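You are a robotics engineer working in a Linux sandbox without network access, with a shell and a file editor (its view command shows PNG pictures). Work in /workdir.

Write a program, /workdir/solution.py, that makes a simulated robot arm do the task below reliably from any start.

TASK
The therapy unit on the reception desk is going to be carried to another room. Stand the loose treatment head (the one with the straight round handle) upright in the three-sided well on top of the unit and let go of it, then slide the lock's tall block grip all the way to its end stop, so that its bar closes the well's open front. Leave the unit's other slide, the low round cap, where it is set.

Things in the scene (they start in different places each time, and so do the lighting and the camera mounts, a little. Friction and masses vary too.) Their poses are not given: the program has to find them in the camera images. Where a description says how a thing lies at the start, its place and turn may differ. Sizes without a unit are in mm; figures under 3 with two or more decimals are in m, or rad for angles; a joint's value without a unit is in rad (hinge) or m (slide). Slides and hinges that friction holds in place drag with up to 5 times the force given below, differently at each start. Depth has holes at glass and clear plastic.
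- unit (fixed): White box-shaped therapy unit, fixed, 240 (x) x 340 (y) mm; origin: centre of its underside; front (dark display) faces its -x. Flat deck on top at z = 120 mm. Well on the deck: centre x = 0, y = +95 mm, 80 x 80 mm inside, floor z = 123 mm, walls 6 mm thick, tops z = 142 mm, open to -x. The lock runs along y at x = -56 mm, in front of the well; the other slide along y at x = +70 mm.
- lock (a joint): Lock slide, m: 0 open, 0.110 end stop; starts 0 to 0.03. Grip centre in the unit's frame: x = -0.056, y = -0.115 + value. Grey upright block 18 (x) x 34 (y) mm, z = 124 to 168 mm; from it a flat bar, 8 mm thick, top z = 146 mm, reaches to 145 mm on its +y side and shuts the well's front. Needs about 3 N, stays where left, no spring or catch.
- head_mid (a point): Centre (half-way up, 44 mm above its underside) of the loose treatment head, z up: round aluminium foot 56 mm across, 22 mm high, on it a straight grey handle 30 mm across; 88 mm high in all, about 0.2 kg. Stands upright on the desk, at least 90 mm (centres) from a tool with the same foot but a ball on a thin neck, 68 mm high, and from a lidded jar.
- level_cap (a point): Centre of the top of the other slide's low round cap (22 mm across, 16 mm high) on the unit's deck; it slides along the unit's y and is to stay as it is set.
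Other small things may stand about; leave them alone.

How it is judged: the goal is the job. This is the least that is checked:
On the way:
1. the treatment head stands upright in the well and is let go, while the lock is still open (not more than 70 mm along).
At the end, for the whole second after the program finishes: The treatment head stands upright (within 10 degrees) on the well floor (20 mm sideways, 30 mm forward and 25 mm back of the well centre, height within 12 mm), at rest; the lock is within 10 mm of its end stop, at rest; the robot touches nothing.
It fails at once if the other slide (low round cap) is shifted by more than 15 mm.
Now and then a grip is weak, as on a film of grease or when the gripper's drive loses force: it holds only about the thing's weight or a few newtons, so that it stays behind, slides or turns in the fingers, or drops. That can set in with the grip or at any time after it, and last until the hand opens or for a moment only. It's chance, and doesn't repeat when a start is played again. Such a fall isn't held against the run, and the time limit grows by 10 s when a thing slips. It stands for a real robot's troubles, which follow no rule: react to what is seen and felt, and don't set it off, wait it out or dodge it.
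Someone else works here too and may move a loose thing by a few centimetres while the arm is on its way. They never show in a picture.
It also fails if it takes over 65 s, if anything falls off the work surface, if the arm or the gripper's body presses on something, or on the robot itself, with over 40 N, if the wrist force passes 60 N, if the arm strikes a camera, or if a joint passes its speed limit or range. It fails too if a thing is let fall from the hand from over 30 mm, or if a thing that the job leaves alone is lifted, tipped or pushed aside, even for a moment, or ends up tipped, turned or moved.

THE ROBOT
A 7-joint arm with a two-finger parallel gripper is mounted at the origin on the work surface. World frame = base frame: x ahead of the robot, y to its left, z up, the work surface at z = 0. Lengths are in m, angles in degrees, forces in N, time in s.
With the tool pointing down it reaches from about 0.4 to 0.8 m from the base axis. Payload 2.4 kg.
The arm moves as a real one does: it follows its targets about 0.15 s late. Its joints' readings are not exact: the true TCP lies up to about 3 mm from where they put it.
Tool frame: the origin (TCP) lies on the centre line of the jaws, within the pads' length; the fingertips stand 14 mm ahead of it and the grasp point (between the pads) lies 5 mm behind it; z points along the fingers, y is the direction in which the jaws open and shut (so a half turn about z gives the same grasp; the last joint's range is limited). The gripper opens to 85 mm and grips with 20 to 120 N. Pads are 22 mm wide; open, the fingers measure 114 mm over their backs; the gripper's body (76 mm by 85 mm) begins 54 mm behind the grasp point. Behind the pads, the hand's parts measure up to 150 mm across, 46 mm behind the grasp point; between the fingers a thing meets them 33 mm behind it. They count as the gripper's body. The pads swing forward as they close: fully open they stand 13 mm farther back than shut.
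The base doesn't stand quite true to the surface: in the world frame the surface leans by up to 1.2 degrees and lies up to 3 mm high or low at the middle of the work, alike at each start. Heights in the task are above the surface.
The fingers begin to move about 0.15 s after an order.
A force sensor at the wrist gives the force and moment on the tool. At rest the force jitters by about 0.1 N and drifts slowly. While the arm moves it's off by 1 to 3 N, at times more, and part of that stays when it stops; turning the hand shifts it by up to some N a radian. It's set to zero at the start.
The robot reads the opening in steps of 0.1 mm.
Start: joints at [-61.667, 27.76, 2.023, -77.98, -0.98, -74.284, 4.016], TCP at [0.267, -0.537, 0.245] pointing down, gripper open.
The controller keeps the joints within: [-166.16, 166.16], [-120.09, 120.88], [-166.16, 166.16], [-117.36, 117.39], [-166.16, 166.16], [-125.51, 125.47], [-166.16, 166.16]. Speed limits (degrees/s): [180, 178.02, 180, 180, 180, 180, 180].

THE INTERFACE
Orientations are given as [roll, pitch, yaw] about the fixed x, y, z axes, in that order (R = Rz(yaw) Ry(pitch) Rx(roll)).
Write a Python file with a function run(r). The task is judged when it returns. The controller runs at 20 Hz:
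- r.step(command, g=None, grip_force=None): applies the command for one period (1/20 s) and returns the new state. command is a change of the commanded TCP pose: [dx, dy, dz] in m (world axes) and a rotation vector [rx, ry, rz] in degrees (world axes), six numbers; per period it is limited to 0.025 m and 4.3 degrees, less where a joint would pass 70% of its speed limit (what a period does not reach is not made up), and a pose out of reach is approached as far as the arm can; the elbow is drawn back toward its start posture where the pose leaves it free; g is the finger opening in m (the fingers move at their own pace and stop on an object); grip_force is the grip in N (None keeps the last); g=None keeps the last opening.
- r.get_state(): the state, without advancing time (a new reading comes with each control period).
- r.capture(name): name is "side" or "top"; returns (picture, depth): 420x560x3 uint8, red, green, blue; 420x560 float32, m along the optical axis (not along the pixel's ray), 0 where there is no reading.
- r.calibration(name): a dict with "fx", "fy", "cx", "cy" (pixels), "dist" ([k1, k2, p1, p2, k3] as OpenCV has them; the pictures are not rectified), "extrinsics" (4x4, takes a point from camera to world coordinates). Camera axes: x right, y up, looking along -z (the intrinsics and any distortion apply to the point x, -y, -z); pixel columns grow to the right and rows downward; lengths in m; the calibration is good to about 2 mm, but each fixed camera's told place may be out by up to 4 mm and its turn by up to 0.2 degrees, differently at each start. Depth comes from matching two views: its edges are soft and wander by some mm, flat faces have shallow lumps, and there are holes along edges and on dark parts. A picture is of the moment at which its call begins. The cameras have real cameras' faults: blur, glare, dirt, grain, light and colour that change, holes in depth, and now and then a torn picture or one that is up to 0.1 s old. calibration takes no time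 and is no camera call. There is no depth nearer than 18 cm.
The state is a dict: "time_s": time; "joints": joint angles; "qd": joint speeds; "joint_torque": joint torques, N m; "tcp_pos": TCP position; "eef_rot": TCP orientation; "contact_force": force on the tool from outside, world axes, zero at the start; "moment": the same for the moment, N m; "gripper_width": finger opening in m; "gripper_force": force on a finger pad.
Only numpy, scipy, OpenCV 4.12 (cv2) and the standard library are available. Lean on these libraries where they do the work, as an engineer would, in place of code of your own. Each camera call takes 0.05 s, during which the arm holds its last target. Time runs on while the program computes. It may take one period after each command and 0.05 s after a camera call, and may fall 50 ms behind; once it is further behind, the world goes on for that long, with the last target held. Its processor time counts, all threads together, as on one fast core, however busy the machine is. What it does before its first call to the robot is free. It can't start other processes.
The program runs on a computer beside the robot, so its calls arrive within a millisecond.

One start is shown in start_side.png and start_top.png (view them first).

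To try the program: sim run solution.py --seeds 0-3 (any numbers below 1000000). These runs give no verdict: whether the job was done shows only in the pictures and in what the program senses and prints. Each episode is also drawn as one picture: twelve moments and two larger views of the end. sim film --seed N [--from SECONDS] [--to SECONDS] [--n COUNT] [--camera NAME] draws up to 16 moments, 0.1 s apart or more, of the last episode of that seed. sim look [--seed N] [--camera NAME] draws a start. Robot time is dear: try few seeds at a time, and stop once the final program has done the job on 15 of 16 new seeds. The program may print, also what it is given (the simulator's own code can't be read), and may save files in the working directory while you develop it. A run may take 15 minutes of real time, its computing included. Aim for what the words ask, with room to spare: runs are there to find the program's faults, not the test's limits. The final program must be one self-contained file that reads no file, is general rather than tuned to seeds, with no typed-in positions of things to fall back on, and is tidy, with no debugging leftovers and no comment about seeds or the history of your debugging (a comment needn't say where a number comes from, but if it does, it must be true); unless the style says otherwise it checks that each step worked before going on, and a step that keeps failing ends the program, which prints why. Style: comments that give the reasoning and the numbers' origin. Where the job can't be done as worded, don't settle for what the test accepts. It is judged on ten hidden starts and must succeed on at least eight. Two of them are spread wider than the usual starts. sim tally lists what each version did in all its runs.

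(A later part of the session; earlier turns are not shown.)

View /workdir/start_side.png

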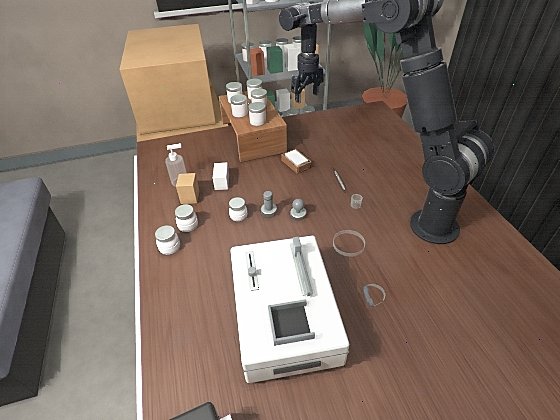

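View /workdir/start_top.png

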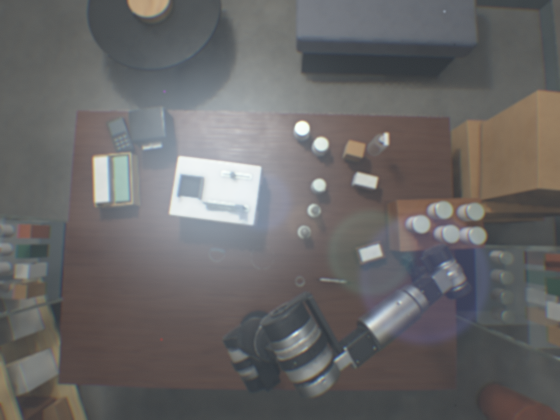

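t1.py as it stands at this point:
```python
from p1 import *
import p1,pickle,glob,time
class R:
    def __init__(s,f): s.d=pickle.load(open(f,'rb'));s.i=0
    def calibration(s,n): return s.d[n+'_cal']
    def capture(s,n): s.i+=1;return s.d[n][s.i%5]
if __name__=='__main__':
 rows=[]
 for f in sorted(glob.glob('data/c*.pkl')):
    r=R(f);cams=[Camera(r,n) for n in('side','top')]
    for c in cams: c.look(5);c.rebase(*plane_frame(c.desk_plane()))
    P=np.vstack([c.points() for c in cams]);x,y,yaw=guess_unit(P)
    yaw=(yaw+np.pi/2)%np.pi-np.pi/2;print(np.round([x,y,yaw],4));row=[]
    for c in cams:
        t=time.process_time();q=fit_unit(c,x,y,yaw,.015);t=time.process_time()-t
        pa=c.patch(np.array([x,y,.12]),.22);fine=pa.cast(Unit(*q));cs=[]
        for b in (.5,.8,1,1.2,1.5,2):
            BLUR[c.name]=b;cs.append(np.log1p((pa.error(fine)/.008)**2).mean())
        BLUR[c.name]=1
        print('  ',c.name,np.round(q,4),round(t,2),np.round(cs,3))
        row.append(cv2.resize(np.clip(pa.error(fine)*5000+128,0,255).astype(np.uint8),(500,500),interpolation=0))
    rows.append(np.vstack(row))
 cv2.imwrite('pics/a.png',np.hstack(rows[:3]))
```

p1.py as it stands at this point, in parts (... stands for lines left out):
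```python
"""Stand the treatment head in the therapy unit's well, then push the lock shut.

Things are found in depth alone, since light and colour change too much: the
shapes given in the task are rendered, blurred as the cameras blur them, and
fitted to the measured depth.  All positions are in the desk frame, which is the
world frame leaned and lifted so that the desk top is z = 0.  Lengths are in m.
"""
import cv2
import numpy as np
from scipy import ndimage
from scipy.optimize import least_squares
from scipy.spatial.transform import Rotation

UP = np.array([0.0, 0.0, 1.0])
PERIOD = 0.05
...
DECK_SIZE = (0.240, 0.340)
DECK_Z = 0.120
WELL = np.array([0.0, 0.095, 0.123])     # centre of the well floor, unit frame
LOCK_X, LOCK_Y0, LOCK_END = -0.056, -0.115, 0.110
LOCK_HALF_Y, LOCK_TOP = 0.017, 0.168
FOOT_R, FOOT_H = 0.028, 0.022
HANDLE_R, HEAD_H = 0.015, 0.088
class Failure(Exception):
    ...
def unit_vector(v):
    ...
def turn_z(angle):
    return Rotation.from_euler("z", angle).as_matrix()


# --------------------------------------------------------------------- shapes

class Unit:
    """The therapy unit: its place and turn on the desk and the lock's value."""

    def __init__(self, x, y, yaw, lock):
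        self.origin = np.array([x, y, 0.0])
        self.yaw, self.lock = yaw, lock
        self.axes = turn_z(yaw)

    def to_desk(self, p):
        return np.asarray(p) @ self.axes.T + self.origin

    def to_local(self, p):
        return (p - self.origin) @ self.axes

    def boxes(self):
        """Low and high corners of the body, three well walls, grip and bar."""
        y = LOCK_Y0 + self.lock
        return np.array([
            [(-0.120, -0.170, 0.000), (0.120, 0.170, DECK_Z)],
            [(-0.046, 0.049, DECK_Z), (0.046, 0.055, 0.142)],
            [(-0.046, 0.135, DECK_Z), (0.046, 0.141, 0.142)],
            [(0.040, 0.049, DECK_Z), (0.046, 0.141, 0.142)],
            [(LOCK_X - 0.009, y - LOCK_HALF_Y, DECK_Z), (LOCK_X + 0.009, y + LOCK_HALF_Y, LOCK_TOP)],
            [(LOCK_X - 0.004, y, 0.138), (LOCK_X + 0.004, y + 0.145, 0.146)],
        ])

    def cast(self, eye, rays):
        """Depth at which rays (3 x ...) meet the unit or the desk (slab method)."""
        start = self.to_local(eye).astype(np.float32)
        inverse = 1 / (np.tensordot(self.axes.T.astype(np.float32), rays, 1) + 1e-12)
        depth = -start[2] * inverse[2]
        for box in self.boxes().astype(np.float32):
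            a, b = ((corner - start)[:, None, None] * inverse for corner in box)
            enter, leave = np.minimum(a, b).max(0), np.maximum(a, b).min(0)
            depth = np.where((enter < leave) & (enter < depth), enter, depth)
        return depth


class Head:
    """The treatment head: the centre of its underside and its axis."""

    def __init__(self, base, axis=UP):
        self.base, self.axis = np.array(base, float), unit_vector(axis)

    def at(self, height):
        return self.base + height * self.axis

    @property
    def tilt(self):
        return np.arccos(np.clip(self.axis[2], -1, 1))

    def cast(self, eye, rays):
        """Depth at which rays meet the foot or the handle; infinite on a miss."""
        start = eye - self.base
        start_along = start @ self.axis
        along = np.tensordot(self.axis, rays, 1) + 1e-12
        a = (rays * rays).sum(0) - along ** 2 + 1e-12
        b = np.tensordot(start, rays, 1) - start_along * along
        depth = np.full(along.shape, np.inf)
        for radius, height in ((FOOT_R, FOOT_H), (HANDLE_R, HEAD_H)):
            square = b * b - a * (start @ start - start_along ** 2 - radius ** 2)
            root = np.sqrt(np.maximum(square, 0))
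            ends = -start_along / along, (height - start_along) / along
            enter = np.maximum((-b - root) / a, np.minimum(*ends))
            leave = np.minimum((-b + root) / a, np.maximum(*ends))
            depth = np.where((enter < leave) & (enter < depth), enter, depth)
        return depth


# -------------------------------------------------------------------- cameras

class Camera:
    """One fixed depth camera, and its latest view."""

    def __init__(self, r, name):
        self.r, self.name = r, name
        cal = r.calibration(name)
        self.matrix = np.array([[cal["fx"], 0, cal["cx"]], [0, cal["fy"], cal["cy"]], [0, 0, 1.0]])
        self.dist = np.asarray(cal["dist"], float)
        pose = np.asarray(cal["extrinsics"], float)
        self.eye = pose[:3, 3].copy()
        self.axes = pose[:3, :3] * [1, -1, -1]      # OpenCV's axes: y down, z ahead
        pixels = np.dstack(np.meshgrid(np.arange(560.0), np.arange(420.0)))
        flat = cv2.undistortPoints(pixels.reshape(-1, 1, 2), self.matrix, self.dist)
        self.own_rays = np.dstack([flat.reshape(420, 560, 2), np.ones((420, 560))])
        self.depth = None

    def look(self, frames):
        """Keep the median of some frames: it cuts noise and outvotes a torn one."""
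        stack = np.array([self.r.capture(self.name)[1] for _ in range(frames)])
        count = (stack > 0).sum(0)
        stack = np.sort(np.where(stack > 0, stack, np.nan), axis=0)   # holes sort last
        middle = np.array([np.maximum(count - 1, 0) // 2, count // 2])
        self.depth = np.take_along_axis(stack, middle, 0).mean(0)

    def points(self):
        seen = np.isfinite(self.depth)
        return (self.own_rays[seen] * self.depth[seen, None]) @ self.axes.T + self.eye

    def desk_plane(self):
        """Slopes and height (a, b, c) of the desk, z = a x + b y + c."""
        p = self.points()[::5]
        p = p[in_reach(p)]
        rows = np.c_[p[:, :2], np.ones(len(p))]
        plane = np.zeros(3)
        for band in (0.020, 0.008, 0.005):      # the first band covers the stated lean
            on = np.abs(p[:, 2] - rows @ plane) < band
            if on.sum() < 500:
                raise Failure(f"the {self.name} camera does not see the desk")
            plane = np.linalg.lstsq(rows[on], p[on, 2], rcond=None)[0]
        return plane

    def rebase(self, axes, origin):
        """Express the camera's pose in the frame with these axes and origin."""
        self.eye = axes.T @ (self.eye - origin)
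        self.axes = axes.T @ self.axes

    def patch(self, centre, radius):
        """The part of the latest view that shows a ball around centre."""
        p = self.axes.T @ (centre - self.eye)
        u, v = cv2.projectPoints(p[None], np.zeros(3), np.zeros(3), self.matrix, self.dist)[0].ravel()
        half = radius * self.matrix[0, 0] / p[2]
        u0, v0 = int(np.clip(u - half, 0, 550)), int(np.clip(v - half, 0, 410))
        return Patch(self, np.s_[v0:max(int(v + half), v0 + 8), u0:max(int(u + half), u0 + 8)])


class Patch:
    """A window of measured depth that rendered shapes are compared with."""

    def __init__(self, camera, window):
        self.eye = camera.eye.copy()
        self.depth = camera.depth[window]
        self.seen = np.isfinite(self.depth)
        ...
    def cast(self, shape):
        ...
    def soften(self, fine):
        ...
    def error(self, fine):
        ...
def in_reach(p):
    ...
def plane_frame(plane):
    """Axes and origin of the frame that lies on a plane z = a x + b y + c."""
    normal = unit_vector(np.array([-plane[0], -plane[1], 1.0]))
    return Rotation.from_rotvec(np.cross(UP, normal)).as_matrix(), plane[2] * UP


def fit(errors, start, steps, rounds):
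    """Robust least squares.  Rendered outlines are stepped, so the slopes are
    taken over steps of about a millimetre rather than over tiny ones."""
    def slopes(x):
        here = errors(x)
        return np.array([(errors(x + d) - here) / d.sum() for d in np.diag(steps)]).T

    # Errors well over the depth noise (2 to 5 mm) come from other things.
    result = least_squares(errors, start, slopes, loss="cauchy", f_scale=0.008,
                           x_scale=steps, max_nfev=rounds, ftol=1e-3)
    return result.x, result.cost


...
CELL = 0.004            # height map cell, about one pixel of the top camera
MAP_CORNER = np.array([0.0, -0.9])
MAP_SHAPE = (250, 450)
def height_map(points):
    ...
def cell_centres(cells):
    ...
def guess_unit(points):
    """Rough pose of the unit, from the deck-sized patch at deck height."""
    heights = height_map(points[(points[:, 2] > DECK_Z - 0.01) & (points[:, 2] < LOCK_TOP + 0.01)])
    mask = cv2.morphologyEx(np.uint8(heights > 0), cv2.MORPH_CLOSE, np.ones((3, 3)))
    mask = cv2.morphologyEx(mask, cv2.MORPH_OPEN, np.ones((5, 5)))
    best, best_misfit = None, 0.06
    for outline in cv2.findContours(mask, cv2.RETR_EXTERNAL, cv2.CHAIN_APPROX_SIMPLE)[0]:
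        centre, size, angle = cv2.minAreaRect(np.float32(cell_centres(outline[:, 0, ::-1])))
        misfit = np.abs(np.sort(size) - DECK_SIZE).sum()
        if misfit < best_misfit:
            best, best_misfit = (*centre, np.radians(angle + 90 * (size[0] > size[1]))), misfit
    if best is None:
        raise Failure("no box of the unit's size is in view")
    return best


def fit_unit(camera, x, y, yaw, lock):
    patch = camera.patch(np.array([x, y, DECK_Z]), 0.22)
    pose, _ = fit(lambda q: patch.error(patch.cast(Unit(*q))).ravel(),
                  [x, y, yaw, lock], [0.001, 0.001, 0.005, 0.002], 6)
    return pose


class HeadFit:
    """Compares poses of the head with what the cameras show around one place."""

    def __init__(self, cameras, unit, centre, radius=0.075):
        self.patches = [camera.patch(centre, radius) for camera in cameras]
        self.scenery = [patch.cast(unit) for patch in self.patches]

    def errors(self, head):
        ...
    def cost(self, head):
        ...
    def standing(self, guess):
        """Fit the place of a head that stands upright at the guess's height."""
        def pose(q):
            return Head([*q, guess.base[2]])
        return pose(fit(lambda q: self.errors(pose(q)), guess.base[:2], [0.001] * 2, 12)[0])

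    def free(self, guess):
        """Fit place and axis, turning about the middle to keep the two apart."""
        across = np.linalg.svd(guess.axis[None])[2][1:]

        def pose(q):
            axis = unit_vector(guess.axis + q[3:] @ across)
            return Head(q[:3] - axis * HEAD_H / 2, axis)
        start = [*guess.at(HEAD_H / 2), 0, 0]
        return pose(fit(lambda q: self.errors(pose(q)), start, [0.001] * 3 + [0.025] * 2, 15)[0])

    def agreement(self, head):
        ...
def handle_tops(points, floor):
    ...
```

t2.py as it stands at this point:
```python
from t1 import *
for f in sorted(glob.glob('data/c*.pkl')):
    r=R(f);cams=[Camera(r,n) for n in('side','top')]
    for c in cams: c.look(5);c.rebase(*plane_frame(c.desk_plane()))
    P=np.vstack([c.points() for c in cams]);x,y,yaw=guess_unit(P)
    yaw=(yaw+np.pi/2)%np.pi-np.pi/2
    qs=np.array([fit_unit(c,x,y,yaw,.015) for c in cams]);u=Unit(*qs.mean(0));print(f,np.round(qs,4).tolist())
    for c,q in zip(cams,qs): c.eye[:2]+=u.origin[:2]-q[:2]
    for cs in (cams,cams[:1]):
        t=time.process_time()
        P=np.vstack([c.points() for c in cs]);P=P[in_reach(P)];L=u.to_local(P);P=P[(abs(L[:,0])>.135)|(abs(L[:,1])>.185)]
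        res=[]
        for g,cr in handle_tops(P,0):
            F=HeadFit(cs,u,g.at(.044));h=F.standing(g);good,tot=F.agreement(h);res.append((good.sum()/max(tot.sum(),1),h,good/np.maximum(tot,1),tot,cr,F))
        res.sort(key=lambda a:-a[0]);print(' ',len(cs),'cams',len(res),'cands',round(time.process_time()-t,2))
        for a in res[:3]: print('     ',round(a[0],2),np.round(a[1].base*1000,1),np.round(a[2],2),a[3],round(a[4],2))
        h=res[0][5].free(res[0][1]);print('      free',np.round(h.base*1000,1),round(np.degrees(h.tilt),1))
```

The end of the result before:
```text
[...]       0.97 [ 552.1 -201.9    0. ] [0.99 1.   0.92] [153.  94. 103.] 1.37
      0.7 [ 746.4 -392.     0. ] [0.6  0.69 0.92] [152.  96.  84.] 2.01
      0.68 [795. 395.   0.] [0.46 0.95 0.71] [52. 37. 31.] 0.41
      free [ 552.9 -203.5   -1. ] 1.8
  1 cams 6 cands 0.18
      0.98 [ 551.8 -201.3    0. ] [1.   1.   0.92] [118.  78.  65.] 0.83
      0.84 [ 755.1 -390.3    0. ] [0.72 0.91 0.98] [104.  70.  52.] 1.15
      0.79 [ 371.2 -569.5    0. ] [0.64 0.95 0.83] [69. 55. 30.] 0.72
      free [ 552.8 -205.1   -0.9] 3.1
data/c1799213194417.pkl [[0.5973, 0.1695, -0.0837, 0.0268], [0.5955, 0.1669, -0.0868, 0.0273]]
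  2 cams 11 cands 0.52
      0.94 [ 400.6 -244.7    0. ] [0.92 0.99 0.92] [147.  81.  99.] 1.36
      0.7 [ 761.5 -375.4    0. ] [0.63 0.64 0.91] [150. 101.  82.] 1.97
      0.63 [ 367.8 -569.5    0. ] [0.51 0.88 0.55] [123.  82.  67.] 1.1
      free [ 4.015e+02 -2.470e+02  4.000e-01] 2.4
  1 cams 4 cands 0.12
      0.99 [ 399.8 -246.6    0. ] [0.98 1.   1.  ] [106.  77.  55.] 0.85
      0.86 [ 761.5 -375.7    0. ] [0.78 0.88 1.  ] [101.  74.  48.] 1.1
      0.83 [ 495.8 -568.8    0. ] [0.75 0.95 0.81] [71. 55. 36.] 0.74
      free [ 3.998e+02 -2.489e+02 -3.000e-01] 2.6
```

```bash
cd /workdir; cat > solution.py <<'E'
"""Stand the treatment head in the therapy unit's well, then push the lock shut.

Things are found in depth alone, since light and colour change too much: the
shapes given in the task are rendered, blurred as the cameras blur them, and
fitted to the measured depth.  Positions are in the desk frame, which is the
world frame leaned and lifted so that the desk top is z = 0.  Lengths are in m,
angles in rad, forces in N.
"""
import cv2
import numpy as np
from scipy import ndimage
from scipy.optimize import least_squares
from scipy.spatial.transform import Rotation

UP = np.array([0.0, 0.0, 1.0])

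# Sizes from the task description.
PERIOD = 0.05
DECK_SIZE = (0.240, 0.340)
DECK_Z = 0.120
WELL = np.array([0.0, 0.095, 0.123])     # centre of the well floor, unit frame
WALL_TOP = 0.142
LOCK_X, LOCK_Y0, LOCK_END = -0.056, -0.115, 0.110
LOCK_HALF_Y, LOCK_TOP = 0.017, 0.168
FOOT_R, FOOT_H = 0.028, 0.022
HANDLE_R, HEAD_H = 0.015, 0.088
GRASP_BEHIND_TCP = 0.005
TIP_AHEAD = 0.019                        # fingertips ahead of the grasp point
PAD_HALF_WIDTH = 0.011

# The palm is 33 mm behind the grasp point, so gripping 64 mm up the head puts
# the whole pad on the handle and leaves 9 mm over its top.
GRASP_HEIGHT = 0.064
GRIP_FORCE = 60.0       # 30 times the head's weight, half of what the hand can give
OPENING = 0.080         # 25 mm to spare on either side of the handle
TRAVEL_Z = 0.270        # fingertips pass 40 mm over a head standing in the well
CARRY_GAP = 0.028       # between the carried foot and whatever it passes over
BUMP = 12.0             # well above the 1 to 3 N the force reads wrong in motion


class Failure(Exception):
    """The job cannot go on; the message says why."""


class Setback(Exception):
    """A step went wrong with the hand empty, and may be tried again."""


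def unit_vector(v):
    return v / np.linalg.norm(v)


def turn_z(angle):
    return Rotation.from_euler("z", angle).as_matrix()


def bearing(v):
    return np.arctan2(v[1], v[0])


def wrap(angle):
    return (angle + np.pi) % (2 * np.pi) - np.pi


def swing(source, target):
    """The shortest rotation that takes one direction to another."""
    return Rotation.align_vectors([target], [source])[0]


def at_height(p, z):
    return np.array([p[0], p[1], z])


# --------------------------------------------------------------------- shapes

class Unit:
    """The therapy unit: its place and turn on the desk and the lock's value."""

    def __init__(self, x, y, yaw, lock):
        self.origin = np.array([x, y, 0.0])
        self.yaw, self.lock = yaw, lock
        self.axes = turn_z(yaw)

    def with_lock(self, lock):
        return Unit(*self.origin[:2], self.yaw, lock)

    def to_desk(self, p):
        return np.asarray(p) @ self.axes.T + self.origin

    def to_local(self, p):
        return (p - self.origin) @ self.axes

    def covers(self, p, margin):
        """Whether points lie over the deck, widened by a margin."""
        return (np.abs(self.to_local(p)[..., :2]) < np.array(DECK_SIZE) / 2 + margin).all(-1)

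    def boxes(self):
        """Low and high corners of the body, the three well walls, grip and bar."""
        y = LOCK_Y0 + self.lock
        return np.array([
            [(-0.120, -0.170, 0.000), (0.120, 0.170, DECK_Z)],
            [(-0.046, 0.049, DECK_Z), (0.046, 0.055, WALL_TOP)],
            [(-0.046, 0.135, DECK_Z), (0.046, 0.141, WALL_TOP)],
            [(0.040, 0.049, DECK_Z), (0.046, 0.141, WALL_TOP)],
            [(LOCK_X - 0.009, y - LOCK_HALF_Y, DECK_Z), (LOCK_X + 0.009, y + LOCK_HALF_Y, LOCK_TOP)],
            [(LOCK_X - 0.004, y, 0.138), (LOCK_X + 0.004, y + 0.145, 0.146)],
        ])

    def cast(self, eye, rays):
        """Depth at which rays (3 x h x w) meet the unit or the desk (slab method)."""
        start = self.to_local(eye).astype(np.float32)
        inverse = 1 / (np.tensordot(self.axes.T.astype(np.float32), rays, 1) + 1e-12)
        depth = -start[2] * inverse[2]
        for box in self.boxes().astype(np.float32):
            a, b = ((corner - start)[:, None, None] * inverse for corner in box)
            enter, leave = np.minimum(a, b).max(0), np.maximum(a, b).min(0)
            depth = np.where((enter < leave) & (enter < depth), enter, depth)
        return depth


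class Head:
    """The treatment head: the centre of its underside and its axis."""

    def __init__(self, base, axis=UP):
        self.base, self.axis = np.array(base, float), unit_vector(axis)

    def at(self, height):
        return self.base + height * self.axis

    @property
    def middle(self):
        return self.at(HEAD_H / 2)

    @property
    def tilt(self):
        return np.arccos(np.clip(self.axis[2], -1, 1))

    def distance(self, points):
        """Distance of points from the stretch of the axis inside the head."""
        along = np.clip((points - self.base) @ self.axis, 0, HEAD_H)
        return np.linalg.norm(points - self.base - along[:, None] * self.axis, axis=1)

    def cast(self, eye, rays):
        """Depth at which rays meet the foot or the handle; infinite on a miss."""
        start = eye - self.base
        start_along = start @ self.axis
        along = np.tensordot(self.axis, rays, 1) + 1e-12
        a = (rays * rays).sum(0) - along ** 2 + 1e-12
        b = np.tensordot(start, rays, 1) - start_along * along
        depth = np.full(along.shape, np.inf)
        for radius, height in ((FOOT_R, FOOT_H), (HANDLE_R, HEAD_H)):
            square = b * b - a * (start @ start - start_along ** 2 - radius ** 2)
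            root = np.sqrt(np.maximum(square, 0))
            ends = -start_along / along, (height - start_along) / along
            enter = np.maximum((-b - root) / a, np.minimum(*ends))
            leave = np.minimum((-b + root) / a, np.maximum(*ends))
            depth = np.where((enter < leave) & (enter < depth), enter, depth)
        return depth


# -------------------------------------------------------------------- cameras

class Camera:
    """One fixed depth camera and its latest view."""

    def __init__(self, r, name):
        self.r, self.name = r, name
        cal = r.calibration(name)
        self.matrix = np.array([[cal["fx"], 0, cal["cx"]], [0, cal["fy"], cal["cy"]], [0, 0, 1.0]])
        self.dist = np.asarray(cal["dist"], float)
        pose = np.asarray(cal["extrinsics"], float)
        self.eye = pose[:3, 3].copy()
        self.axes = pose[:3, :3] * [1, -1, -1]      # OpenCV's axes: y down, z ahead
        pixels = np.dstack(np.meshgrid(np.arange(560.0), np.arange(420.0)))
        flat = cv2.undistortPoints(pixels.reshape(-1, 1, 2), self.matrix, self.dist)
        self.own_rays = np.dstack([flat.reshape(420, 560, 2), np.ones((420, 560))])
        self.depth = None

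    def look(self, frames=3):
        """Keep the median of some frames: it cuts noise and outvotes a torn one."""
        stack = np.array([self.r.capture(self.name)[1] for _ in range(frames)])
        count = (stack > 0).sum(0)
        stack = np.sort(np.where(stack > 0, stack, np.nan), axis=0)   # holes sort last
        middle = np.array([np.maximum(count - 1, 0) // 2, count // 2])
        self.depth = np.take_along_axis(stack, middle, 0).mean(0)

    def points(self, solid=False):
        """The view's points within reach.  solid leaves out those on depth steps,
        which are smeared through the air behind an edge."""
        keep = np.isfinite(self.depth)
        if solid:
            step = cv2.morphologyEx(np.nan_to_num(self.depth), cv2.MORPH_GRADIENT, np.ones((3, 3)))
            keep &= step < 0.03
        p = (self.own_rays[keep] * self.depth[keep, None]) @ self.axes.T + self.eye
        # The arm's 0.4 to 0.8 m, widened to take in the whole unit.
        radius = np.hypot(p[:, 0], p[:, 1])
        return p[(radius > 0.22) & (radius < 0.95) & (p[:, 0] > 0.1) & (p[:, 2] > -0.03)]

    def desk_plane(self):
        """Slopes and height (a, b, c) of the desk, z = a x + b y + c."""
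        p = self.points()[::5]
        rows = np.c_[p[:, :2], np.ones(len(p))]
        plane = np.zeros(3)
        for band in (0.020, 0.008, 0.005):      # the first band covers the stated lean
            on = np.abs(p[:, 2] - rows @ plane) < band
            if on.sum() < 500:
                raise Failure(f"the {self.name} camera does not see the desk")
            plane = np.linalg.lstsq(rows[on], p[on, 2], rcond=None)[0]
        return plane

    def rebase(self, axes, origin):
        """Express the camera's pose in the frame with these axes and origin."""
        self.eye = axes.T @ (self.eye - origin)
        self.axes = axes.T @ self.axes

    def patch(self, centre, radius):
        """The part of the latest view that shows a ball around centre."""
        p = self.axes.T @ (centre - self.eye)
        u, v = cv2.projectPoints(p[None], np.zeros(3), np.zeros(3), self.matrix, self.dist)[0].ravel()
        half = radius * self.matrix[0, 0] / p[2]
        u0, v0 = int(np.clip(u - half, 0, 550)), int(np.clip(v - half, 0, 410))
        return Patch(self, np.s_[v0:max(int(v + half), v0 + 8), u0:max(int(u + half), u0 + 8)])


class Patch:
    """A window of measured depth that rendered shapes are compared with."""

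    def __init__(self, camera, window):
        self.eye = camera.eye.copy()
        self.depth = camera.depth[window]
        self.seen = np.isfinite(self.depth)
        self.pixel_rays = (camera.own_rays[window] @ camera.axes.T).astype(np.float32)
        # Four rays a pixel, so that outlines move smoothly during a fit.
        rays = cv2.resize(self.pixel_rays, None, fx=2, fy=2)
        self.rays = np.ascontiguousarray(rays.transpose(2, 0, 1))

    def cast(self, shape):
        return shape.cast(self.eye, self.rays)

    def error(self, rendered):
        """Measured less rendered depth; zero in the holes.  It is clipped, so that
        things that are not rendered, such as the hand, have no pull on a fit."""
        coarse = cv2.resize(rendered, self.depth.shape[::-1], interpolation=cv2.INTER_AREA)
        soft = cv2.GaussianBlur(coarse, (0, 0), 0.8)    # pixels; matched captures best
        return np.where(self.seen, np.clip(self.depth - soft, -0.04, 0.04), 0.0)


# ----------------------------------------------------------------- perception

NOISE = 0.008           # above the depth noise, measured as 2 to 5 mm a frame
CELL = 0.004            # map cell, about one pixel of the top camera
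MAP_CORNER = np.array([0.0, -1.0])
MAP_SHAPE = (250, 500)


def robust_cost(errors):
    return np.log1p((errors / NOISE) ** 2).sum()


def fit(errors, start, steps, rounds):
    """Robust least squares.  Rendered outlines are stepped, so the slopes are
    taken over steps of about a millimetre rather than over tiny ones."""
    def slopes(x):
        here = errors(x)
        return np.array([(errors(x + d) - here) / d.sum() for d in np.diag(steps)]).T

    # Solving for the change makes the first trial move about one step long.
    start = np.asarray(start, float)
    return start + least_squares(
        lambda d: errors(start + d), np.zeros(len(start)), lambda d: slopes(start + d), loss="cauchy",
        f_scale=NOISE, x_scale=3 * np.asarray(steps), max_nfev=rounds, ftol=1e-4).x


def cells_of(points):
    return tuple(np.floor((points[:, :2] - MAP_CORNER) / CELL).astype(int).T)


def cell_centres(cells):
    return (np.asarray(cells) + 0.5) * CELL + MAP_CORNER


def count_map(points):
    counts = np.zeros(MAP_SHAPE, np.float32)
    np.add.at(counts, cells_of(points), 1)
    return counts


def crowds(points):
    """Places on the map where points crowd together, the densest first."""
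    density = cv2.GaussianBlur(count_map(points), (0, 0), 2.5)
    # A handle's top gave 0.7 points a cell or more in the side camera alone.
    peaks = (density == ndimage.maximum_filter(density, 9)) & (density > 0.2)
    return cell_centres(np.argwhere(peaks))[np.argsort(-density[peaks])]


def plane_frame(plane):
    """Axes and origin of the frame that lies on a plane z = a x + b y + c."""
    return swing(UP, np.array([-plane[0], -plane[1], 1.0])).as_matrix(), plane[2] * UP


def guess_unit(points):
    """Rough pose of the unit, from the deck-sized patch at deck height."""
    z = points[:, 2]
    mask = np.uint8(count_map(points[(z > DECK_Z - 0.01) & (z < LOCK_TOP + 0.01)]) > 0)
    mask = cv2.morphologyEx(mask, cv2.MORPH_CLOSE, np.ones((3, 3)))
    mask = cv2.morphologyEx(mask, cv2.MORPH_OPEN, np.ones((5, 5)))
    unit, least = None, 0.06
    for outline in cv2.findContours(mask, cv2.RETR_EXTERNAL, cv2.CHAIN_APPROX_SIMPLE)[0]:
        centre, size, angle = cv2.minAreaRect(np.float32(cell_centres(outline[:, 0, ::-1])))
        misfit = np.abs(np.sort(size) - DECK_SIZE).sum()
        if misfit < least:
            unit, least = Unit(*centre, np.radians(angle + 90 * (size[0] > size[1])), 0.015), misfit
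    if unit is None:
        raise Failure("no box of the unit's size is in view")
    # The outline leaves a half turn open.  The grip, the only thing on the deck
    # that is higher than the bar, stands on the -y half while the lock is open.
    grip = points[unit.covers(points, 0) & (z > 0.152) & (z < LOCK_TOP + 0.01)]
    if len(grip) < 10:
        raise Failure("the lock's grip is not seen on the unit")
    if np.median(unit.to_local(grip)[:, 1]) > 0:
        unit = Unit(*unit.origin[:2], unit.yaw + np.pi, unit.lock)
    return unit


def fit_unit(camera, guess):
    """The unit's x, y, yaw and lock value as one camera has them."""
    patch = camera.patch(guess.origin + DECK_Z * UP, 0.22)
    return fit(lambda q: patch.error(patch.cast(Unit(*q))).ravel(),
               [*guess.origin[:2], guess.yaw, guess.lock], [0.001, 0.001, 0.005, 0.002], 7)


class HeadFit:
    """Compares poses of the head with what the cameras show around one place."""

    def __init__(self, cameras, unit, centre, radius=0.075):
        self.patches = [camera.patch(centre, radius) for camera in cameras]
        self.scenery = [patch.cast(unit) for patch in self.patches]

    def errors(self, head):
        return np.concatenate([patch.error(np.minimum(scenery, patch.cast(head))).ravel()
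                               for patch, scenery in zip(self.patches, self.scenery)])

    def cost(self, head):
        return robust_cost(self.errors(head))

    def standing(self, guess):
        """Fit the place of a head that stands upright at the guess's height."""
        def pose(q):
            return Head([*q, guess.base[2]])
        return pose(fit(lambda q: self.errors(pose(q)), guess.base[:2], [0.001] * 2, 10))

    def free(self, guess):
        """Fit place and axis, turning about the middle to keep the two apart."""
        across = np.linalg.svd(guess.axis[None])[2][1:]

        def pose(q):
            axis = unit_vector(guess.axis + q[3:] @ across)
            return Head(q[:3] - axis * HEAD_H / 2, axis)
        return pose(fit(lambda q: self.errors(pose(q)), [*guess.middle, 0, 0],
                        [0.001] * 3 + [0.025] * 2, 15))

    def agreement(self, head, parts=3):
        """The share of pixels that show the head where it should be, for the worst
        of its foot, lower and upper handle (or the first few of these parts)."""
        good, total = np.zeros(3), np.zeros(3)
        for patch, scenery in zip(self.patches, self.scenery):
            own = patch.cast(head)
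            error = patch.error(np.minimum(scenery, own))
            inner = (cv2.erode(np.uint8(own < scenery), np.ones((5, 5)))[::2, ::2] > 0) & patch.seen
            rays, error = patch.pixel_rays[inner], error[inner]
            expected = patch.eye + rays * own[::2, ::2][inner][:, None]
            measured = patch.eye + rays * patch.depth[inner][:, None]
            # A pixel that shows a separate thing in front tells nothing.
            telling = (error > 0) | (head.distance(measured) < 0.05)
            part = np.digitize((expected - head.base) @ head.axis, [FOOT_H + 0.003, 0.070])
            total += np.bincount(part, telling, 3)
            good += np.bincount(part, telling & (np.abs(error) < 1.5 * NOISE), 3)
        good, total = good[:parts], total[:parts]
        if total.sum() < 40:
            return 0.0
        return (good / np.maximum(total, 1))[total >= 12].min()


class Scene:
    """What is known of the desk, the unit and the clutter; finds the head."""

    # In captures the head's agreement was 0.87 or more, that of the best other
    # thing under 0.7 with both cameras.
    MATCH = 0.72

    def __init__(self, r):
        self.side, self.top = self.cameras = [Camera(r, "side"), Camera(r, "top")]
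        self.look()
        # Each camera is levelled on its own view of the desk and shifted so that
        # both agree on the unit; their mean is the best tie to the robot's frame.
        planes = [camera.desk_plane() for camera in self.cameras]
        self.desk_axes, self.desk_origin = plane_frame(np.mean(planes, axis=0))
        for camera, plane in zip(self.cameras, planes):
            camera.rebase(*plane_frame(plane))
        guess = guess_unit(self.points())
        poses = np.array([fit_unit(camera, guess) for camera in self.cameras])
        if np.linalg.norm(poses[0, :2] - poses[1, :2]) > 0.020:     # beyond their stated errors
            raise Failure("the two cameras disagree on where the unit is")
        self.unit = Unit(*poses.mean(0))
        for camera, pose in zip(self.cameras, poses):
            camera.eye[:2] += self.unit.origin[:2] - pose[:2]
        self.clutter = np.zeros((0, 3))

    def look(self):
        for camera in self.cameras:
            camera.look(5)

    def points(self, solid=False):
        return np.vstack([camera.points(solid) for camera in self.cameras])

    def survey(self):
        """Find the head in both latest views, taken with the arm out of the way,
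        and note everything else as clutter."""
        head = self.standing_head(self.cameras, self.points()) or self.fallen_head()
        if head is None:
            return None
        points = self.points(solid=True)
        self.clutter = points[(points[:, 2] > 0.010) & (head.distance(points) > FOOT_R + 0.010)]
        return head

    def standing_head(self, cameras, points):
        """The best match for an upright head, on the desk or on the deck."""
        best, best_score = None, self.MATCH
        for floor, where in ((0.0, ~self.unit.covers(points, 0.015)),
                             (DECK_Z, self.unit.covers(points, 0.0))):
            # The top of the handle, above the 68 mm of the ball tool.
            band = np.abs(points[:, 2] - floor - 0.083) < 0.011
            for xy in crowds(points[where & band]):
                guess = Head([*xy, floor])
                if floor and np.abs(self.unit.to_local(guess.base) - WELL).max() < 0.04:
                    guess.base[2] = WELL[2]
                matcher = HeadFit(cameras, self.unit, guess.middle)
                head = matcher.standing(guess)
                score = matcher.agreement(head)
                if score > best_score:
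                    best, best_score = head, score
        return best

    def fallen_head(self):
        """The best match in any attitude among things new since the last survey."""
        if not len(self.clutter):
            return None
        before = np.zeros(MAP_SHAPE)
        np.maximum.at(before, cells_of(self.clutter), self.clutter[:, 2])
        before = ndimage.maximum_filter(before, 3)
        points = self.points(solid=True)
        new = points[(points[:, 2] > before[cells_of(points)] + 0.012) & (points[:, 2] < 0.24)]
        best, best_score = None, 0.6        # no look-alike is among the new things
        for xy in crowds(new)[:3]:
            blob = new[np.linalg.norm(new[:, :2] - xy, axis=1) < 0.06]
            middle = blob.mean(0) - HANDLE_R * UP       # the cameras see its upper side
            matcher = HeadFit(self.cameras, self.unit, middle, 0.085)
            axes = [turn_z(yaw) @ [np.sin(tilt), 0, np.cos(tilt)]
                    for tilt in np.radians([20, 60, 95]) for yaw in np.radians(range(0, 360, 30))]
            guesses = sorted((Head(middle - a * HEAD_H * 0.4, a) for a in axes), key=matcher.cost)
            head = min((matcher.free(guess) for guess in guesses[:3]), key=matcher.cost)
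            score = matcher.agreement(head)
            if score > best_score:
                best, best_score = head, score
        return best

    def follow(self, head):
        """Find the head again near where it was.  The arm is above it and hides it
        from the top camera."""
        self.side.look()
        if head.tilt > 0:
            matcher = HeadFit([self.side], self.unit, head.middle)
            if matcher.agreement(head) > 0.6:
                return head
            found = matcher.free(head)
            return found if matcher.agreement(found) > 0.6 else None
        points = self.side.points()
        near = np.linalg.norm(points[:, :2] - head.base[:2], axis=1) < 0.10
        return self.standing_head([self.side], points[near])

    def refresh_clutter(self, head):
        """Add what the side camera shows now below the hand: things may be moved."""
        points = self.side.points(solid=True)
        low = (points[:, 2] > 0.010) & (points[:, 2] < head.middle[2] + 0.04)
        points = np.vstack([self.clutter, points[low]])
        self.clutter = points[head.distance(points) > FOOT_R + 0.010]

    def highest_along(self, start, end):
        """The highest thing that a carried foot passes over between two places."""
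        run = (end - start)[:2]
        offsets = self.clutter[:, :2] - start[:2]
        along = np.clip(offsets @ run / max(run @ run, 1e-9), 0, 1)
        under = np.linalg.norm(offsets - along[:, None] * run, axis=1) < FOOT_R + 0.012
        under &= self.clutter[:, 2] < TRAVEL_Z      # higher points are the parked arm
        return self.clutter[under, 2].max(initial=0.0)

    def measure_lock(self):
        """Read the lock's value from the side camera, trying its whole travel."""
        self.side.look()
        patch = self.side.patch(self.unit.to_desk([LOCK_X, 0.0, WALL_TOP]), 0.14)

        def cost(value):
            return robust_cost(patch.error(patch.cast(self.unit.with_lock(value))))
        rough = min(np.arange(0, LOCK_END + 0.001, 0.010), key=cost)
        self.unit = self.unit.with_lock(min(rough + np.arange(-0.006, 0.0061, 0.001), key=cost))
        return self.unit.lock


# --------------------------------------------------------------------- motion

def hand_axes(yaw, lean=np.zeros(3)):
    """Tool axes: pointing down with x along yaw, then leaned by a rotation vector."""
    return Rotation.from_rotvec(lean).as_matrix() @ turn_z(yaw) @ np.diag([1.0, -1.0, -1.0])


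def yaw_and_lean(position, axes):
    """The inverse of hand_axes.  The yaw is taken within a half turn of the arm's
    bearing, where the last joint is near zero, so that turns between two such
    yaws never wind that joint through its limit."""
    lean = swing(-UP, axes[:, 2])
    yaw = bearing(lean.inv().apply(axes[:, 0]))
    return bearing(position) + wrap(yaw - bearing(position)), lean.as_rotvec()


def wrist_turn(position, axes):
    """Roughly how far the last joint is from the middle of its range."""
    return abs(yaw_and_lean(position, axes)[0] - bearing(position))


class Arm:
    """Moves the grasp point along straight lines in the desk frame."""

    def __init__(self, r, desk_axes, desk_origin):
        self.r, self.desk_axes, self.desk_origin = r, desk_axes, desk_origin
        self.state = r.get_state()
        self.target = self.home = self.pose()
        self.holding = False

    def pose(self):
        """The measured grasp point and tool axes."""
        axes = self.desk_axes.T @ Rotation.from_euler("xyz", self.state["eef_rot"], degrees=True).as_matrix()
        tcp = self.desk_axes.T @ (self.state["tcp_pos"] - self.desk_origin)
        return tcp - GRASP_BEHIND_TCP * axes[:, 2], axes

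    def force(self):
        return self.desk_axes.T @ self.state["contact_force"]

    def command(self, position, axes):
        """One period toward a pose; the controller takes changes of its TCP target."""
        old_position, old_axes = self.target
        shift = position - old_position + GRASP_BEHIND_TCP * (axes - old_axes)[:, 2]
        turn = Rotation.from_matrix(axes @ old_axes.T).as_rotvec(degrees=True)
        self.state = self.r.step(np.r_[self.desk_axes @ shift, self.desk_axes @ turn])
        self.target = position, axes

    def wait(self, seconds):
        for _ in range(round(seconds / PERIOD)):
            self.command(*self.target)

    def check_hold(self):
        """The fingers close past the handle's 30 mm only if it has left them."""
        if self.holding and self.state["gripper_width"] < 0.022:
            self.holding = False
            self.wait(0.3)
            raise Setback("the head slipped out of the fingers")

    def move(self, position, axes=None, speed=0.30, limit=BUMP, settle=True):
        """Go to a pose; returns False if a force over the limit stopped the move."""
        start, start_axes = self.target
        axes = start_axes if axes is None else axes
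        (yaw0, lean0), (yaw1, lean1) = yaw_and_lean(start, start_axes), yaw_and_lean(position, axes)
        # Turning at 65 degrees/s keeps under the controller's 4.3 degrees a period.
        cruise = max(np.linalg.norm(position - start) / speed,
                     np.hypot(yaw1 - yaw0, np.linalg.norm(lean1 - lean0)) / np.radians(65))
        # Steady speed between ramps, which are longer for faster moves.
        ramp = np.hanning(round(speed / 0.04) + 3)
        shares = np.convolve(np.ones(int(cruise / PERIOD) + 1), ramp).cumsum()
        shares = shares[1:-1] / shares[-1]
        rest = self.force()
        # The arm follows 0.15 s late, so the force is watched for a while longer.
        for s in np.r_[shares, np.ones(6 if settle else 0)]:
            self.command(start + s * (position - start),
                         hand_axes(yaw0 + s * (yaw1 - yaw0), lean0 + s * (lean1 - lean0)))
            self.check_hold()
            if np.linalg.norm(self.force() - rest) > limit:
                self.command(self.pose()[0], self.target[1])     # take back the target's lead
                self.wait(0.2)
                return False
        return True

    def reach(self, position, axes=None, speed=0.30):
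        """Move through free space and check the arrival.  The controller drops what
        a period cannot do, so any shortfall is ordered again."""
        axes = self.target[1] if axes is None else axes
        for _ in range(3):
            if not self.move(position, axes, speed, limit=2 * BUMP):
                raise (Failure if self.holding else Setback)("the hand met something on its way")
            here, here_axes = self.pose()
            if (np.linalg.norm(here - position) < 0.002
                    and Rotation.from_matrix(here_axes @ axes.T).magnitude() < np.radians(1)):
                return
            self.wait(0.2)
            self.target = self.pose()
        raise (Failure if self.holding else Setback)(f"the arm cannot reach {position.round(3)}")

    def travel(self, position, axes):
        """Go up, across above everything, and down to a pose."""
        here = self.target[0]
        height = max(TRAVEL_Z, position[2])
        if here[2] < height - 0.03:
            self.move(at_height(here, height), settle=False)
        if height > position[2] and not self.move(at_height(position, height), axes,
                                                  limit=2 * BUMP, settle=False):
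            raise Setback("the hand met something on its way")
        self.reach(position, axes)

    def set_fingers(self, opening, wait=True):
        """Order an opening, wait until the fingers stand still, return the width."""
        self.state = self.r.step(np.zeros(6), opening, GRIP_FORCE)
        if wait:
            self.wait(0.25)     # they start 0.15 s after the order
            for _ in range(20):
                width = self.state["gripper_width"]
                self.wait(0.1)
                if abs(self.state["gripper_width"] - width) < 0.0003:
                    break
        return self.state["gripper_width"]

    def let_go(self):
        """Open the hand and draw it back along the fingers, clear of the handle."""
        self.holding = False
        if self.set_fingers(OPENING) < OPENING - 0.015:
            raise Failure("the fingers do not open")
        position, axes = self.target
        self.move(position - 0.07 * axes[:, 2], speed=0.20)


# -------------------------------------------------------------------- the job

# The open hand as boxes around the grasp point, in tool axes: (centre z, half sizes).
# From the task's figures, with the links taken as wider than the 22 mm pads.
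HAND_BOXES = ((-0.005, (0.014, 0.057, 0.024)),      # fingers
              (-0.040, (0.020, 0.075, 0.016)),      # their links
              (-0.150, (0.043, 0.050, 0.100)))      # body


def clearance(clutter, position, axes):
    """Room around the hand at a pose, overlooking a few stray depth points."""
    local = (clutter - position) @ axes
    gaps = np.min([(np.abs(local - z * UP) - half).max(1) for z, half in HAND_BOXES], axis=0)
    return np.partition(gaps, 4)[4] if len(gaps) > 4 else np.inf


def plan_grasp(scene, head):
    """A pose that grips the handle with room around the hand."""
    position = head.at(GRASP_HEIGHT)
    options = []
    if head.tilt < np.radians(10):
        # Any turn will do.  With the jaws across the side camera's line of sight
        # it sees the handle between them.
        facing = bearing(scene.side.eye - position)
        for turn in np.radians(range(-180, 180, 10)):
            axes = hand_axes(facing + turn, swing(UP, head.axis).as_rotvec())
            options.append((position, axes, abs(np.sin(turn))))
    else:
        # A fallen head is gripped across its handle, the hand leaning toward the
        # handle's end: the more it leans now, the less when the head is upright.
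        hinge = unit_vector(np.cross(UP, head.axis))
        floor = DECK_Z if scene.unit.covers(position, 0.0) and position[2] > DECK_Z else 0.0
        for lean in np.minimum(np.radians([35, 25, 15]), head.tilt):
            for yaw in bearing(head.axis) + np.array([0, np.pi]):
                axes = hand_axes(yaw, lean * hinge)
                # Held back so that the pads' lowest corner stays 5 mm off the floor.
                lowest = position[2] - TIP_AHEAD * np.cos(lean) - PAD_HALF_WIDTH * np.sin(lean)
                back = max(0.0, floor + 0.005 - lowest) / np.cos(lean)
                options.append((position - back * axes[:, 2], axes, 1 - lean))
    clutter = scene.clutter[np.linalg.norm(scene.clutter - position, axis=1) < 0.20]
    # The deck itself is a floor, not an obstacle, for a head that is on it.
    if position[2] > DECK_Z:
        clutter = clutter[clutter[:, 2] > DECK_Z + 0.008]

    def merit(option):
        position, axes, dislike = option
        # Room counts up to 15 mm, about twice the cameras' and the arm's errors.
        return (min(clearance(clutter, position, axes), 0.015) - 0.004 * dislike
                - 0.0005 * wrist_turn(position, axes))
    position, axes, _ = max((o for o in options if wrist_turn(*o[:2]) < np.radians(125)), key=merit)
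    if clearance(clutter, position, axes) < -0.003:
        raise Setback("there is no room for the hand around the head")
    return position, axes


class Grip:
    """Where the head is in the hand."""

    def __init__(self, arm, head):
        position, axes = arm.pose()
        self.base, self.axis = (head.base - position) @ axes, head.axis @ axes

    def head(self, position, axes):
        return Head(position + axes @ self.base, axes @ self.axis)

    def upright_axes(self, position, axes, facing):
        """Tool axes that hold the head upright.  The jaws lie across the bearing
        facing, and a leaning hand points along it."""
        axes = swing(axes @ self.axis, UP).as_matrix() @ axes
        ahead = np.cross(axes[:, 1], UP)
        options = [turn_z(facing - bearing(sign * ahead)) @ axes for sign in (1, -1)]
        if axes[2, 2] > -np.cos(np.radians(20)):
            return max(options, key=lambda a: np.cos(bearing(a[:, 2]) - facing))
        return min(options, key=lambda a: abs(yaw_and_lean(position, a)[0] - yaw_and_lean(position, axes)[0]))


class Job:
    def __init__(self, r):
        self.scene = Scene(r)
        self.arm = Arm(r, self.scene.desk_axes, self.scene.desk_origin)

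    def say(self, text):
        print(f"{self.arm.state['time_s']:5.1f} s  {text}")

    def pick(self, head):
        """Grip the handle; returns where the head stood."""
        arm, scene = self.arm, self.scene
        arm.set_fingers(OPENING, wait=False)
        # Someone may move the head meanwhile, so it is looked at from just above
        # until it is where the hand expects it.
        for attempt in range(4):
            position, axes = plan_grasp(scene, head)
            # 60 mm back, the open fingertips are 30 mm from the handle's top.
            (arm.reach if attempt else arm.travel)(position - 0.060 * axes[:, 2], axes)
            seen = scene.follow(head)
            if seen is None:
                raise Setback("the head is no longer where it was")
            shift = seen.middle - head.middle
            head = seen
            scene.refresh_clutter(head)
            if np.linalg.norm(shift) < 0.006:
                break
            self.say(f"the head has moved by {1000 * np.linalg.norm(shift):.0f} mm")
        else:
            raise Setback("the head does not stay put")
        position, axes = plan_grasp(scene, head)
        arm.reach(position - 0.055 * axes[:, 2], axes)
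        if not arm.move(position, speed=0.06, limit=BUMP / 2):
            raise Setback("the fingers met something on the way down")
        width = arm.set_fingers(0.0)
        if abs(width - 2 * HANDLE_R) > 0.004:
            raise Setback(f"the fingers closed to {1000 * width:.0f} mm, not on the handle")
        arm.holding = True
        return head

    def inspect(self, grip):
        """Measure the head in the hand, where it may have slid or turned.  If the
        view does not tell, the last known grip is kept."""
        self.scene.side.look()
        self.arm.wait(PERIOD)
        self.arm.check_hold()
        position, axes = self.arm.pose()
        expected = grip.head(position, axes)
        matcher = HeadFit([self.scene.side], self.scene.unit, expected.at(0.025))
        # The pads let it slide along them and swing about the line between them.
        guesses = []
        for angle in np.radians([0, -15, 15, -35, 35]):
            turn = Rotation.from_rotvec(angle * axes[:, 1])
            base, axis = position + turn.apply(expected.base - position), turn.apply(expected.axis)
            guesses += [Head(base - slide * UP, axis) for slide in (0, 0.010, 0.020, 0.030)]
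        seen = matcher.free(min(guesses, key=matcher.cost))
        score = matcher.agreement(seen, parts=1)        # the fingers hide the handle
        if score < 0.6:
            self.say("the head is not seen clearly in the hand")
            return grip
        # The axis is seen only to about 3 degrees, so a small turn is not believed.
        if seen.axis @ expected.axis > np.cos(np.radians(6)):
            seen = Head(seen.at(FOOT_H / 2) - expected.axis * FOOT_H / 2, expected.axis)
        return Grip(self.arm, seen)

    def put_down(self, drop):
        """Lower the head onto a floor thought to be drop below it; returns False if
        it met something too high to be that floor."""
        arm = self.arm
        floor = arm.target[0] - drop * UP
        if drop > 0.008 and not arm.move(floor + 0.006 * UP, speed=0.05, limit=BUMP / 2):
            return arm.pose()[0][2] - floor[2] < 0.010      # the well's walls are 19 mm high
        # Creep until the floor is felt.  A weak grip gives way instead, and 5 mm
        # past the floor the palm is still clear of the handle.
        arm.move(floor - 0.005 * UP, speed=0.012, limit=4.0)
        return True

    def lift(self, head):
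        """Raise the head a little and make sure that it has come along."""
        arm = self.arm
        first = Grip(arm, head)
        arm.reach(arm.target[0] + 0.025 * UP, speed=0.10)
        grip = self.inspect(first)
        lag = first.head(*arm.pose()).base[2] - grip.head(*arm.pose()).base[2]
        if lag > 0.008:
            self.put_down(max(0.025 - lag, 0.0))
            arm.holding = False
            raise Setback(f"the head slid {1000 * lag:.0f} mm in the fingers")
        return grip

    def carry(self, grip):
        """Bring the head upright over the well."""
        arm, scene, unit = self.arm, self.scene, self.scene.unit
        well = unit.to_desk(WELL)
        start = grip.head(*arm.pose())
        route = [start.base, well]
        # From the slides' end of the unit, the lane between the two slides is low
        # and flat, so that a dropped head lands on its foot and on neither slide.
        entry = np.array([0.005, -DECK_SIZE[1] / 2, 0.0])
        if unit.to_local(start.base)[1] < entry[1]:
            route.insert(1, unit.to_desk(entry))
        height = CARRY_GAP + max(WALL_TOP, *map(scene.highest_along, route, route[1:]))
        if start.tilt > np.radians(10):
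            height += FOOT_R        # room for the foot's rim while the head is turned up
        arm.reach(arm.target[0] + max(height - start.base[2], 0.0) * UP, speed=0.25)
        grip = self.inspect(grip)
        axes = grip.upright_axes(*arm.target, bearing(scene.side.eye - well))
        if start.tilt > np.radians(10):
            arm.reach(at_height(start.base, height) - axes @ grip.base, axes)
            grip = self.inspect(grip)
        for place in route[1:-1]:
            if not arm.move(at_height(place, height) - axes @ grip.base, axes, settle=False):
                break
        arm.reach(at_height(well, height) - axes @ grip.base, axes, speed=0.25)
        return grip

    def place(self, grip):
        """Stand the head on the well's floor and let go."""
        arm = self.arm
        well = self.scene.unit.to_desk(WELL)
        for _ in range(3):
            # One camera sees both head and well, so its own error cancels.
            grip = self.inspect(grip)
            axes = swing(arm.target[1] @ grip.axis, UP).as_matrix() @ arm.target[1]
            above = at_height(well, WALL_TOP + 0.012)
            arm.reach(above - axes @ grip.base, axes, speed=0.10)
            if self.put_down(above[2] - well[2]):
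                arm.let_go()
                return
            self.say("the foot touched before it reached the well's floor")
            arm.reach(arm.target[0] + CARRY_GAP * UP, speed=0.10)
        raise Failure("the head does not go down into the well")

    def seated(self, head):
        """Whether the head stands in the well, with its foot clear of the bar's path
        (52 mm in front of the centre, so 24 mm for the foot's centre)."""
        if head is None or head.tilt > np.radians(6):
            return False
        offset = self.scene.unit.to_local(head.base) - WELL
        return np.abs(offset[:2]).max() < 0.017 and abs(offset[2]) < 0.006

    def see_seated(self):
        return self.seated(self.scene.follow(Head(self.scene.unit.to_desk(WELL))))

    def find_head(self, near):
        """Look for the head after a setback: first close to where it last stood,
        then everywhere, with the arm parked out of the cameras' way."""
        arm, scene = self.arm, self.scene
        arm.let_go()
        head = scene.follow(near) if near is not None and near.tilt == 0 else None
        if head is None:
            arm.travel(*arm.home)
            scene.look()
            head = scene.survey()
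        return head

    def stow_head(self):
        head = self.scene.survey()
        for _ in range(5):
            try:
                if head is None:
                    raise Setback("the treatment head is not in view")
                if self.seated(head):
                    return
                head = self.pick(head)
                self.place(self.carry(self.lift(head)))
                if self.see_seated():
                    return
                raise Setback("the head is not seen standing in the well")
            except Setback as setback:
                self.say(setback)
                head = self.find_head(head)
        if not self.seated(head):
            raise Failure("five tries did not get the head into the well")

    def shut_lock(self):
        """Push the grip from behind with the shut fingertips.  Unlike a grasp, this
        cannot wedge against the slide if the hand is a few mm to one side."""
        arm, unit = self.arm, self.scene.unit

        def behind(value):
            """The grasp point when the pads touch the grip at this lock value.  The
            tips cover the upper half of the block, 26 mm above the deck."""
            y = LOCK_Y0 + value - LOCK_HALF_Y - PAD_HALF_WIDTH
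            return unit.to_desk([LOCK_X, y, LOCK_TOP - 0.022 + TIP_AHEAD])

        # Jaws across the slide: the hand's narrow side then faces the head.
        axes = min((hand_axes(unit.yaw + turn) for turn in (np.pi / 2, -np.pi / 2)),
                   key=lambda a: abs(yaw_and_lean(behind(0), a)[0] - yaw_and_lean(*arm.target)[0])
                   + 10 * (wrist_turn(behind(0), a) > np.radians(140)))
        for _ in range(3):
            start = behind(self.scene.unit.lock - 0.015)      # twice the error of its place
            arm.set_fingers(0.0, wait=False)
            try:
                arm.travel(start + 0.035 * UP, axes)
                if not arm.move(start, speed=0.06, limit=BUMP / 2):
                    raise Setback("the fingertips met something behind the lock's grip")
                # The slide drags with up to 15 N.  Its last 10 mm are taken slowly,
                # until the force rises above the drag: that is the end stop.
                if arm.move(behind(LOCK_END - 0.010), speed=0.06, limit=25.0):
                    arm.move(behind(LOCK_END + 0.012), speed=0.012, limit=15.0)
                arm.move(arm.target[0] - 0.012 * unit.axes[:, 1], speed=0.06, limit=np.inf)
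            except Setback as setback:
                self.say(setback)
            arm.move(at_height(arm.target[0], TRAVEL_Z))
            value = self.scene.measure_lock()
            self.say(f"the lock is seen at {1000 * value:.0f} of {1000 * LOCK_END:.0f} mm")
            if value > LOCK_END - 0.005:
                return
        raise Failure("three pushes did not bring the lock to its end stop")


def run(r):
    try:
        job = Job(r)
        job.stow_head()
        job.say("the head stands in the well")
        job.shut_lock()
        if not job.see_seated():
            raise Failure("the lock is shut, but the head is no longer seen upright in the well")
        job.say("done")
    except (Failure, Setback) as reason:
        print(f"stopped: {reason}")
E
cat > t3.py <<'E'
from solution import *
import pickle,glob,time
from t1 import R
for f in sorted(glob.glob('data/c*.pkl')):
    t=time.process_time();s=Scene(R(f));t1=time.process_time();h=s.survey();t2=time.process_time();p,a=plan_grasp(s,h);t3=time.process_time()
    h2=s.follow(h);t4=time.process_time();l=s.unit.lock;l2=s.measure_lock();t5=time.process_time()
    c=s.clutter;sh=c[(c[:,0]>.34)&(c[:,1]<-.45)&(c[:,2]<.3)&(c[:,0]>.4)]
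    print(s.unit.origin.round(4),round(wrap(s.unit.yaw),3),round(l,4),round(l2,4),h.base.round(4),h2.base.round(4),np.degrees(yaw_and_lean(p,a)[0]).round(),round(clearance(s.clutter,p,a),3),np.diff([t,t1,t2,t3,t4,t5]).round(2),sh[:,2].max().round(3),s.highest_along(s.unit.to_desk([.005,-.17,0]),s.unit.to_desk(WELL)).round(3))
E
python3 t3.py
cat > mk.py <<'E'
# builds a logging copy of the solution for development
import sys
extra=open(sys.argv[1]).read() if len(sys.argv)>1 else ''
open('dev.py','w').write(open('solution.py').read()+'''
import pickle,os
_run=run
class _R:
    def __init__(s,r): s.r=r;s.log=[];s.caps=[]
    def __getattr__(s,k): return getattr(s.r,k)
    def step(s,*a,**k):
        st=s.r.step(*a,**k);s.log.append(st);return st
    def capture(s,n):
        t=s.r.get_state()['time_s'];x=s.r.capture(n);s.caps.append((t,n,x));return x
def _wrap(cls,name,f):
    o=getattr(cls,name)
    def w(self,*a,**k):
        res=o(self,*a,**k);f(self,a,k,res);return res
    setattr(cls,name,w)
def _mm(v): return np.round(np.asarray(v)*1000,1).tolist()
def _t(): return '   [%.1f]'%_r.r.get_state()['time_s']
_wrap(Job,'inspect',lambda s,a,k,g:print(_t(),'grip',_mm(a[0].base),'->',_mm(g.base),g.axis.round(2),'w',_mm(s.arm.state['gripper_width']),'f',round(s.arm.state['gripper_force'])))
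_wrap(Scene,'follow',lambda s,a,k,h:print(_t(),'follow',_mm(a[0].base),'->',h and (_mm(h.base-a[0].base),round(HeadFit([s.side],s.unit,h.middle).agreement(h),2))))
_wrap(Scene,'survey',lambda s,a,k,h:print(_t(),'survey unit',_mm(s.unit.origin[:2]),round(np.degrees(wrap(s.unit.yaw))),_mm(s.unit.lock),'head',h and (_mm(h.base),h.axis.round(2),round(HeadFit(s.cameras,s.unit,h.middle).agreement(h),2))))
_wrap(Arm,'move',lambda s,a,k,ok:(not ok or k.get('speed')==0.012) and print(_t(),'guard',k,'hit' if not ok else 'NO HIT','left',_mm(a[0]-s.pose()[0]),'F',s.force().round(1)))
def run(r):
    global _r
    _r=_R(r)
    try: _run(_r)
    finally:
        cal={n:r.calibration(n) for n in('side','top')}
        name='data/r%d.pkl'%(abs(cal['side']['extrinsics'][0,3])*1e6);print(name,'jmax',np.abs([s['joints'] for s in _r.log]).max(0).round() if _r.log else '')
        pickle.dump(dict(log=_r.log,caps=_r.caps,cal=cal),open(name,'wb'))
'''+extra)
E
python3 mk.py
```

```text
[0.5859 0.1094 0.    ] -0.194 0.0314 0.03 [ 0.4655 -0.2268  0.    ] [ 0.4646 -0.2272  0.    ] -105.0 0.03 [1.09 0.68 0.03 0.16 0.18] 0.213 0.145
[0.563  0.1138 0.    ] -0.161 0.0238 0.024 [ 0.4349 -0.3235  0.    ] [ 0.4363 -0.3189  0.    ] -105.0 0.069 [1.06 0.65 0.05 0.16 0.16] 0.212 0.145
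[0.5732 0.1863 0.    ] 0.178 0.0051 0.006 [ 0.5332 -0.3054  0.    ] [ 0.5337 -0.3056  0.    ] -100.0 0.03 [1.18 0.65 0.05 0.14 0.16] 0.212 0.146
[0.5463 0.1049 0.    ] 0.031 0.0238 0.024 [ 0.6288 -0.3058  0.    ] [ 0.6285 -0.3055  0.    ] -94.0 0.041 [0.9  0.64 0.06 0.15 0.16] 0.211 0.144
[0.6052 0.1358 0.    ] -0.168 0.0302 0.029 [ 0.5519 -0.2016  0.    ] [ 0.5521 -0.2006  0.    ] -102.0 0.031 [0.88 0.62 0.05 0.14 0.16] 0.212 0.147
[0.5965 0.1683 0.    ] -0.085 0.0268 0.026 [ 0.401  -0.2443  0.    ] [ 0.402 -0.241  0.   ] -108.0 0.053 [1.06 0.63 0.03 0.13 0.17] 0.211 0.143
```

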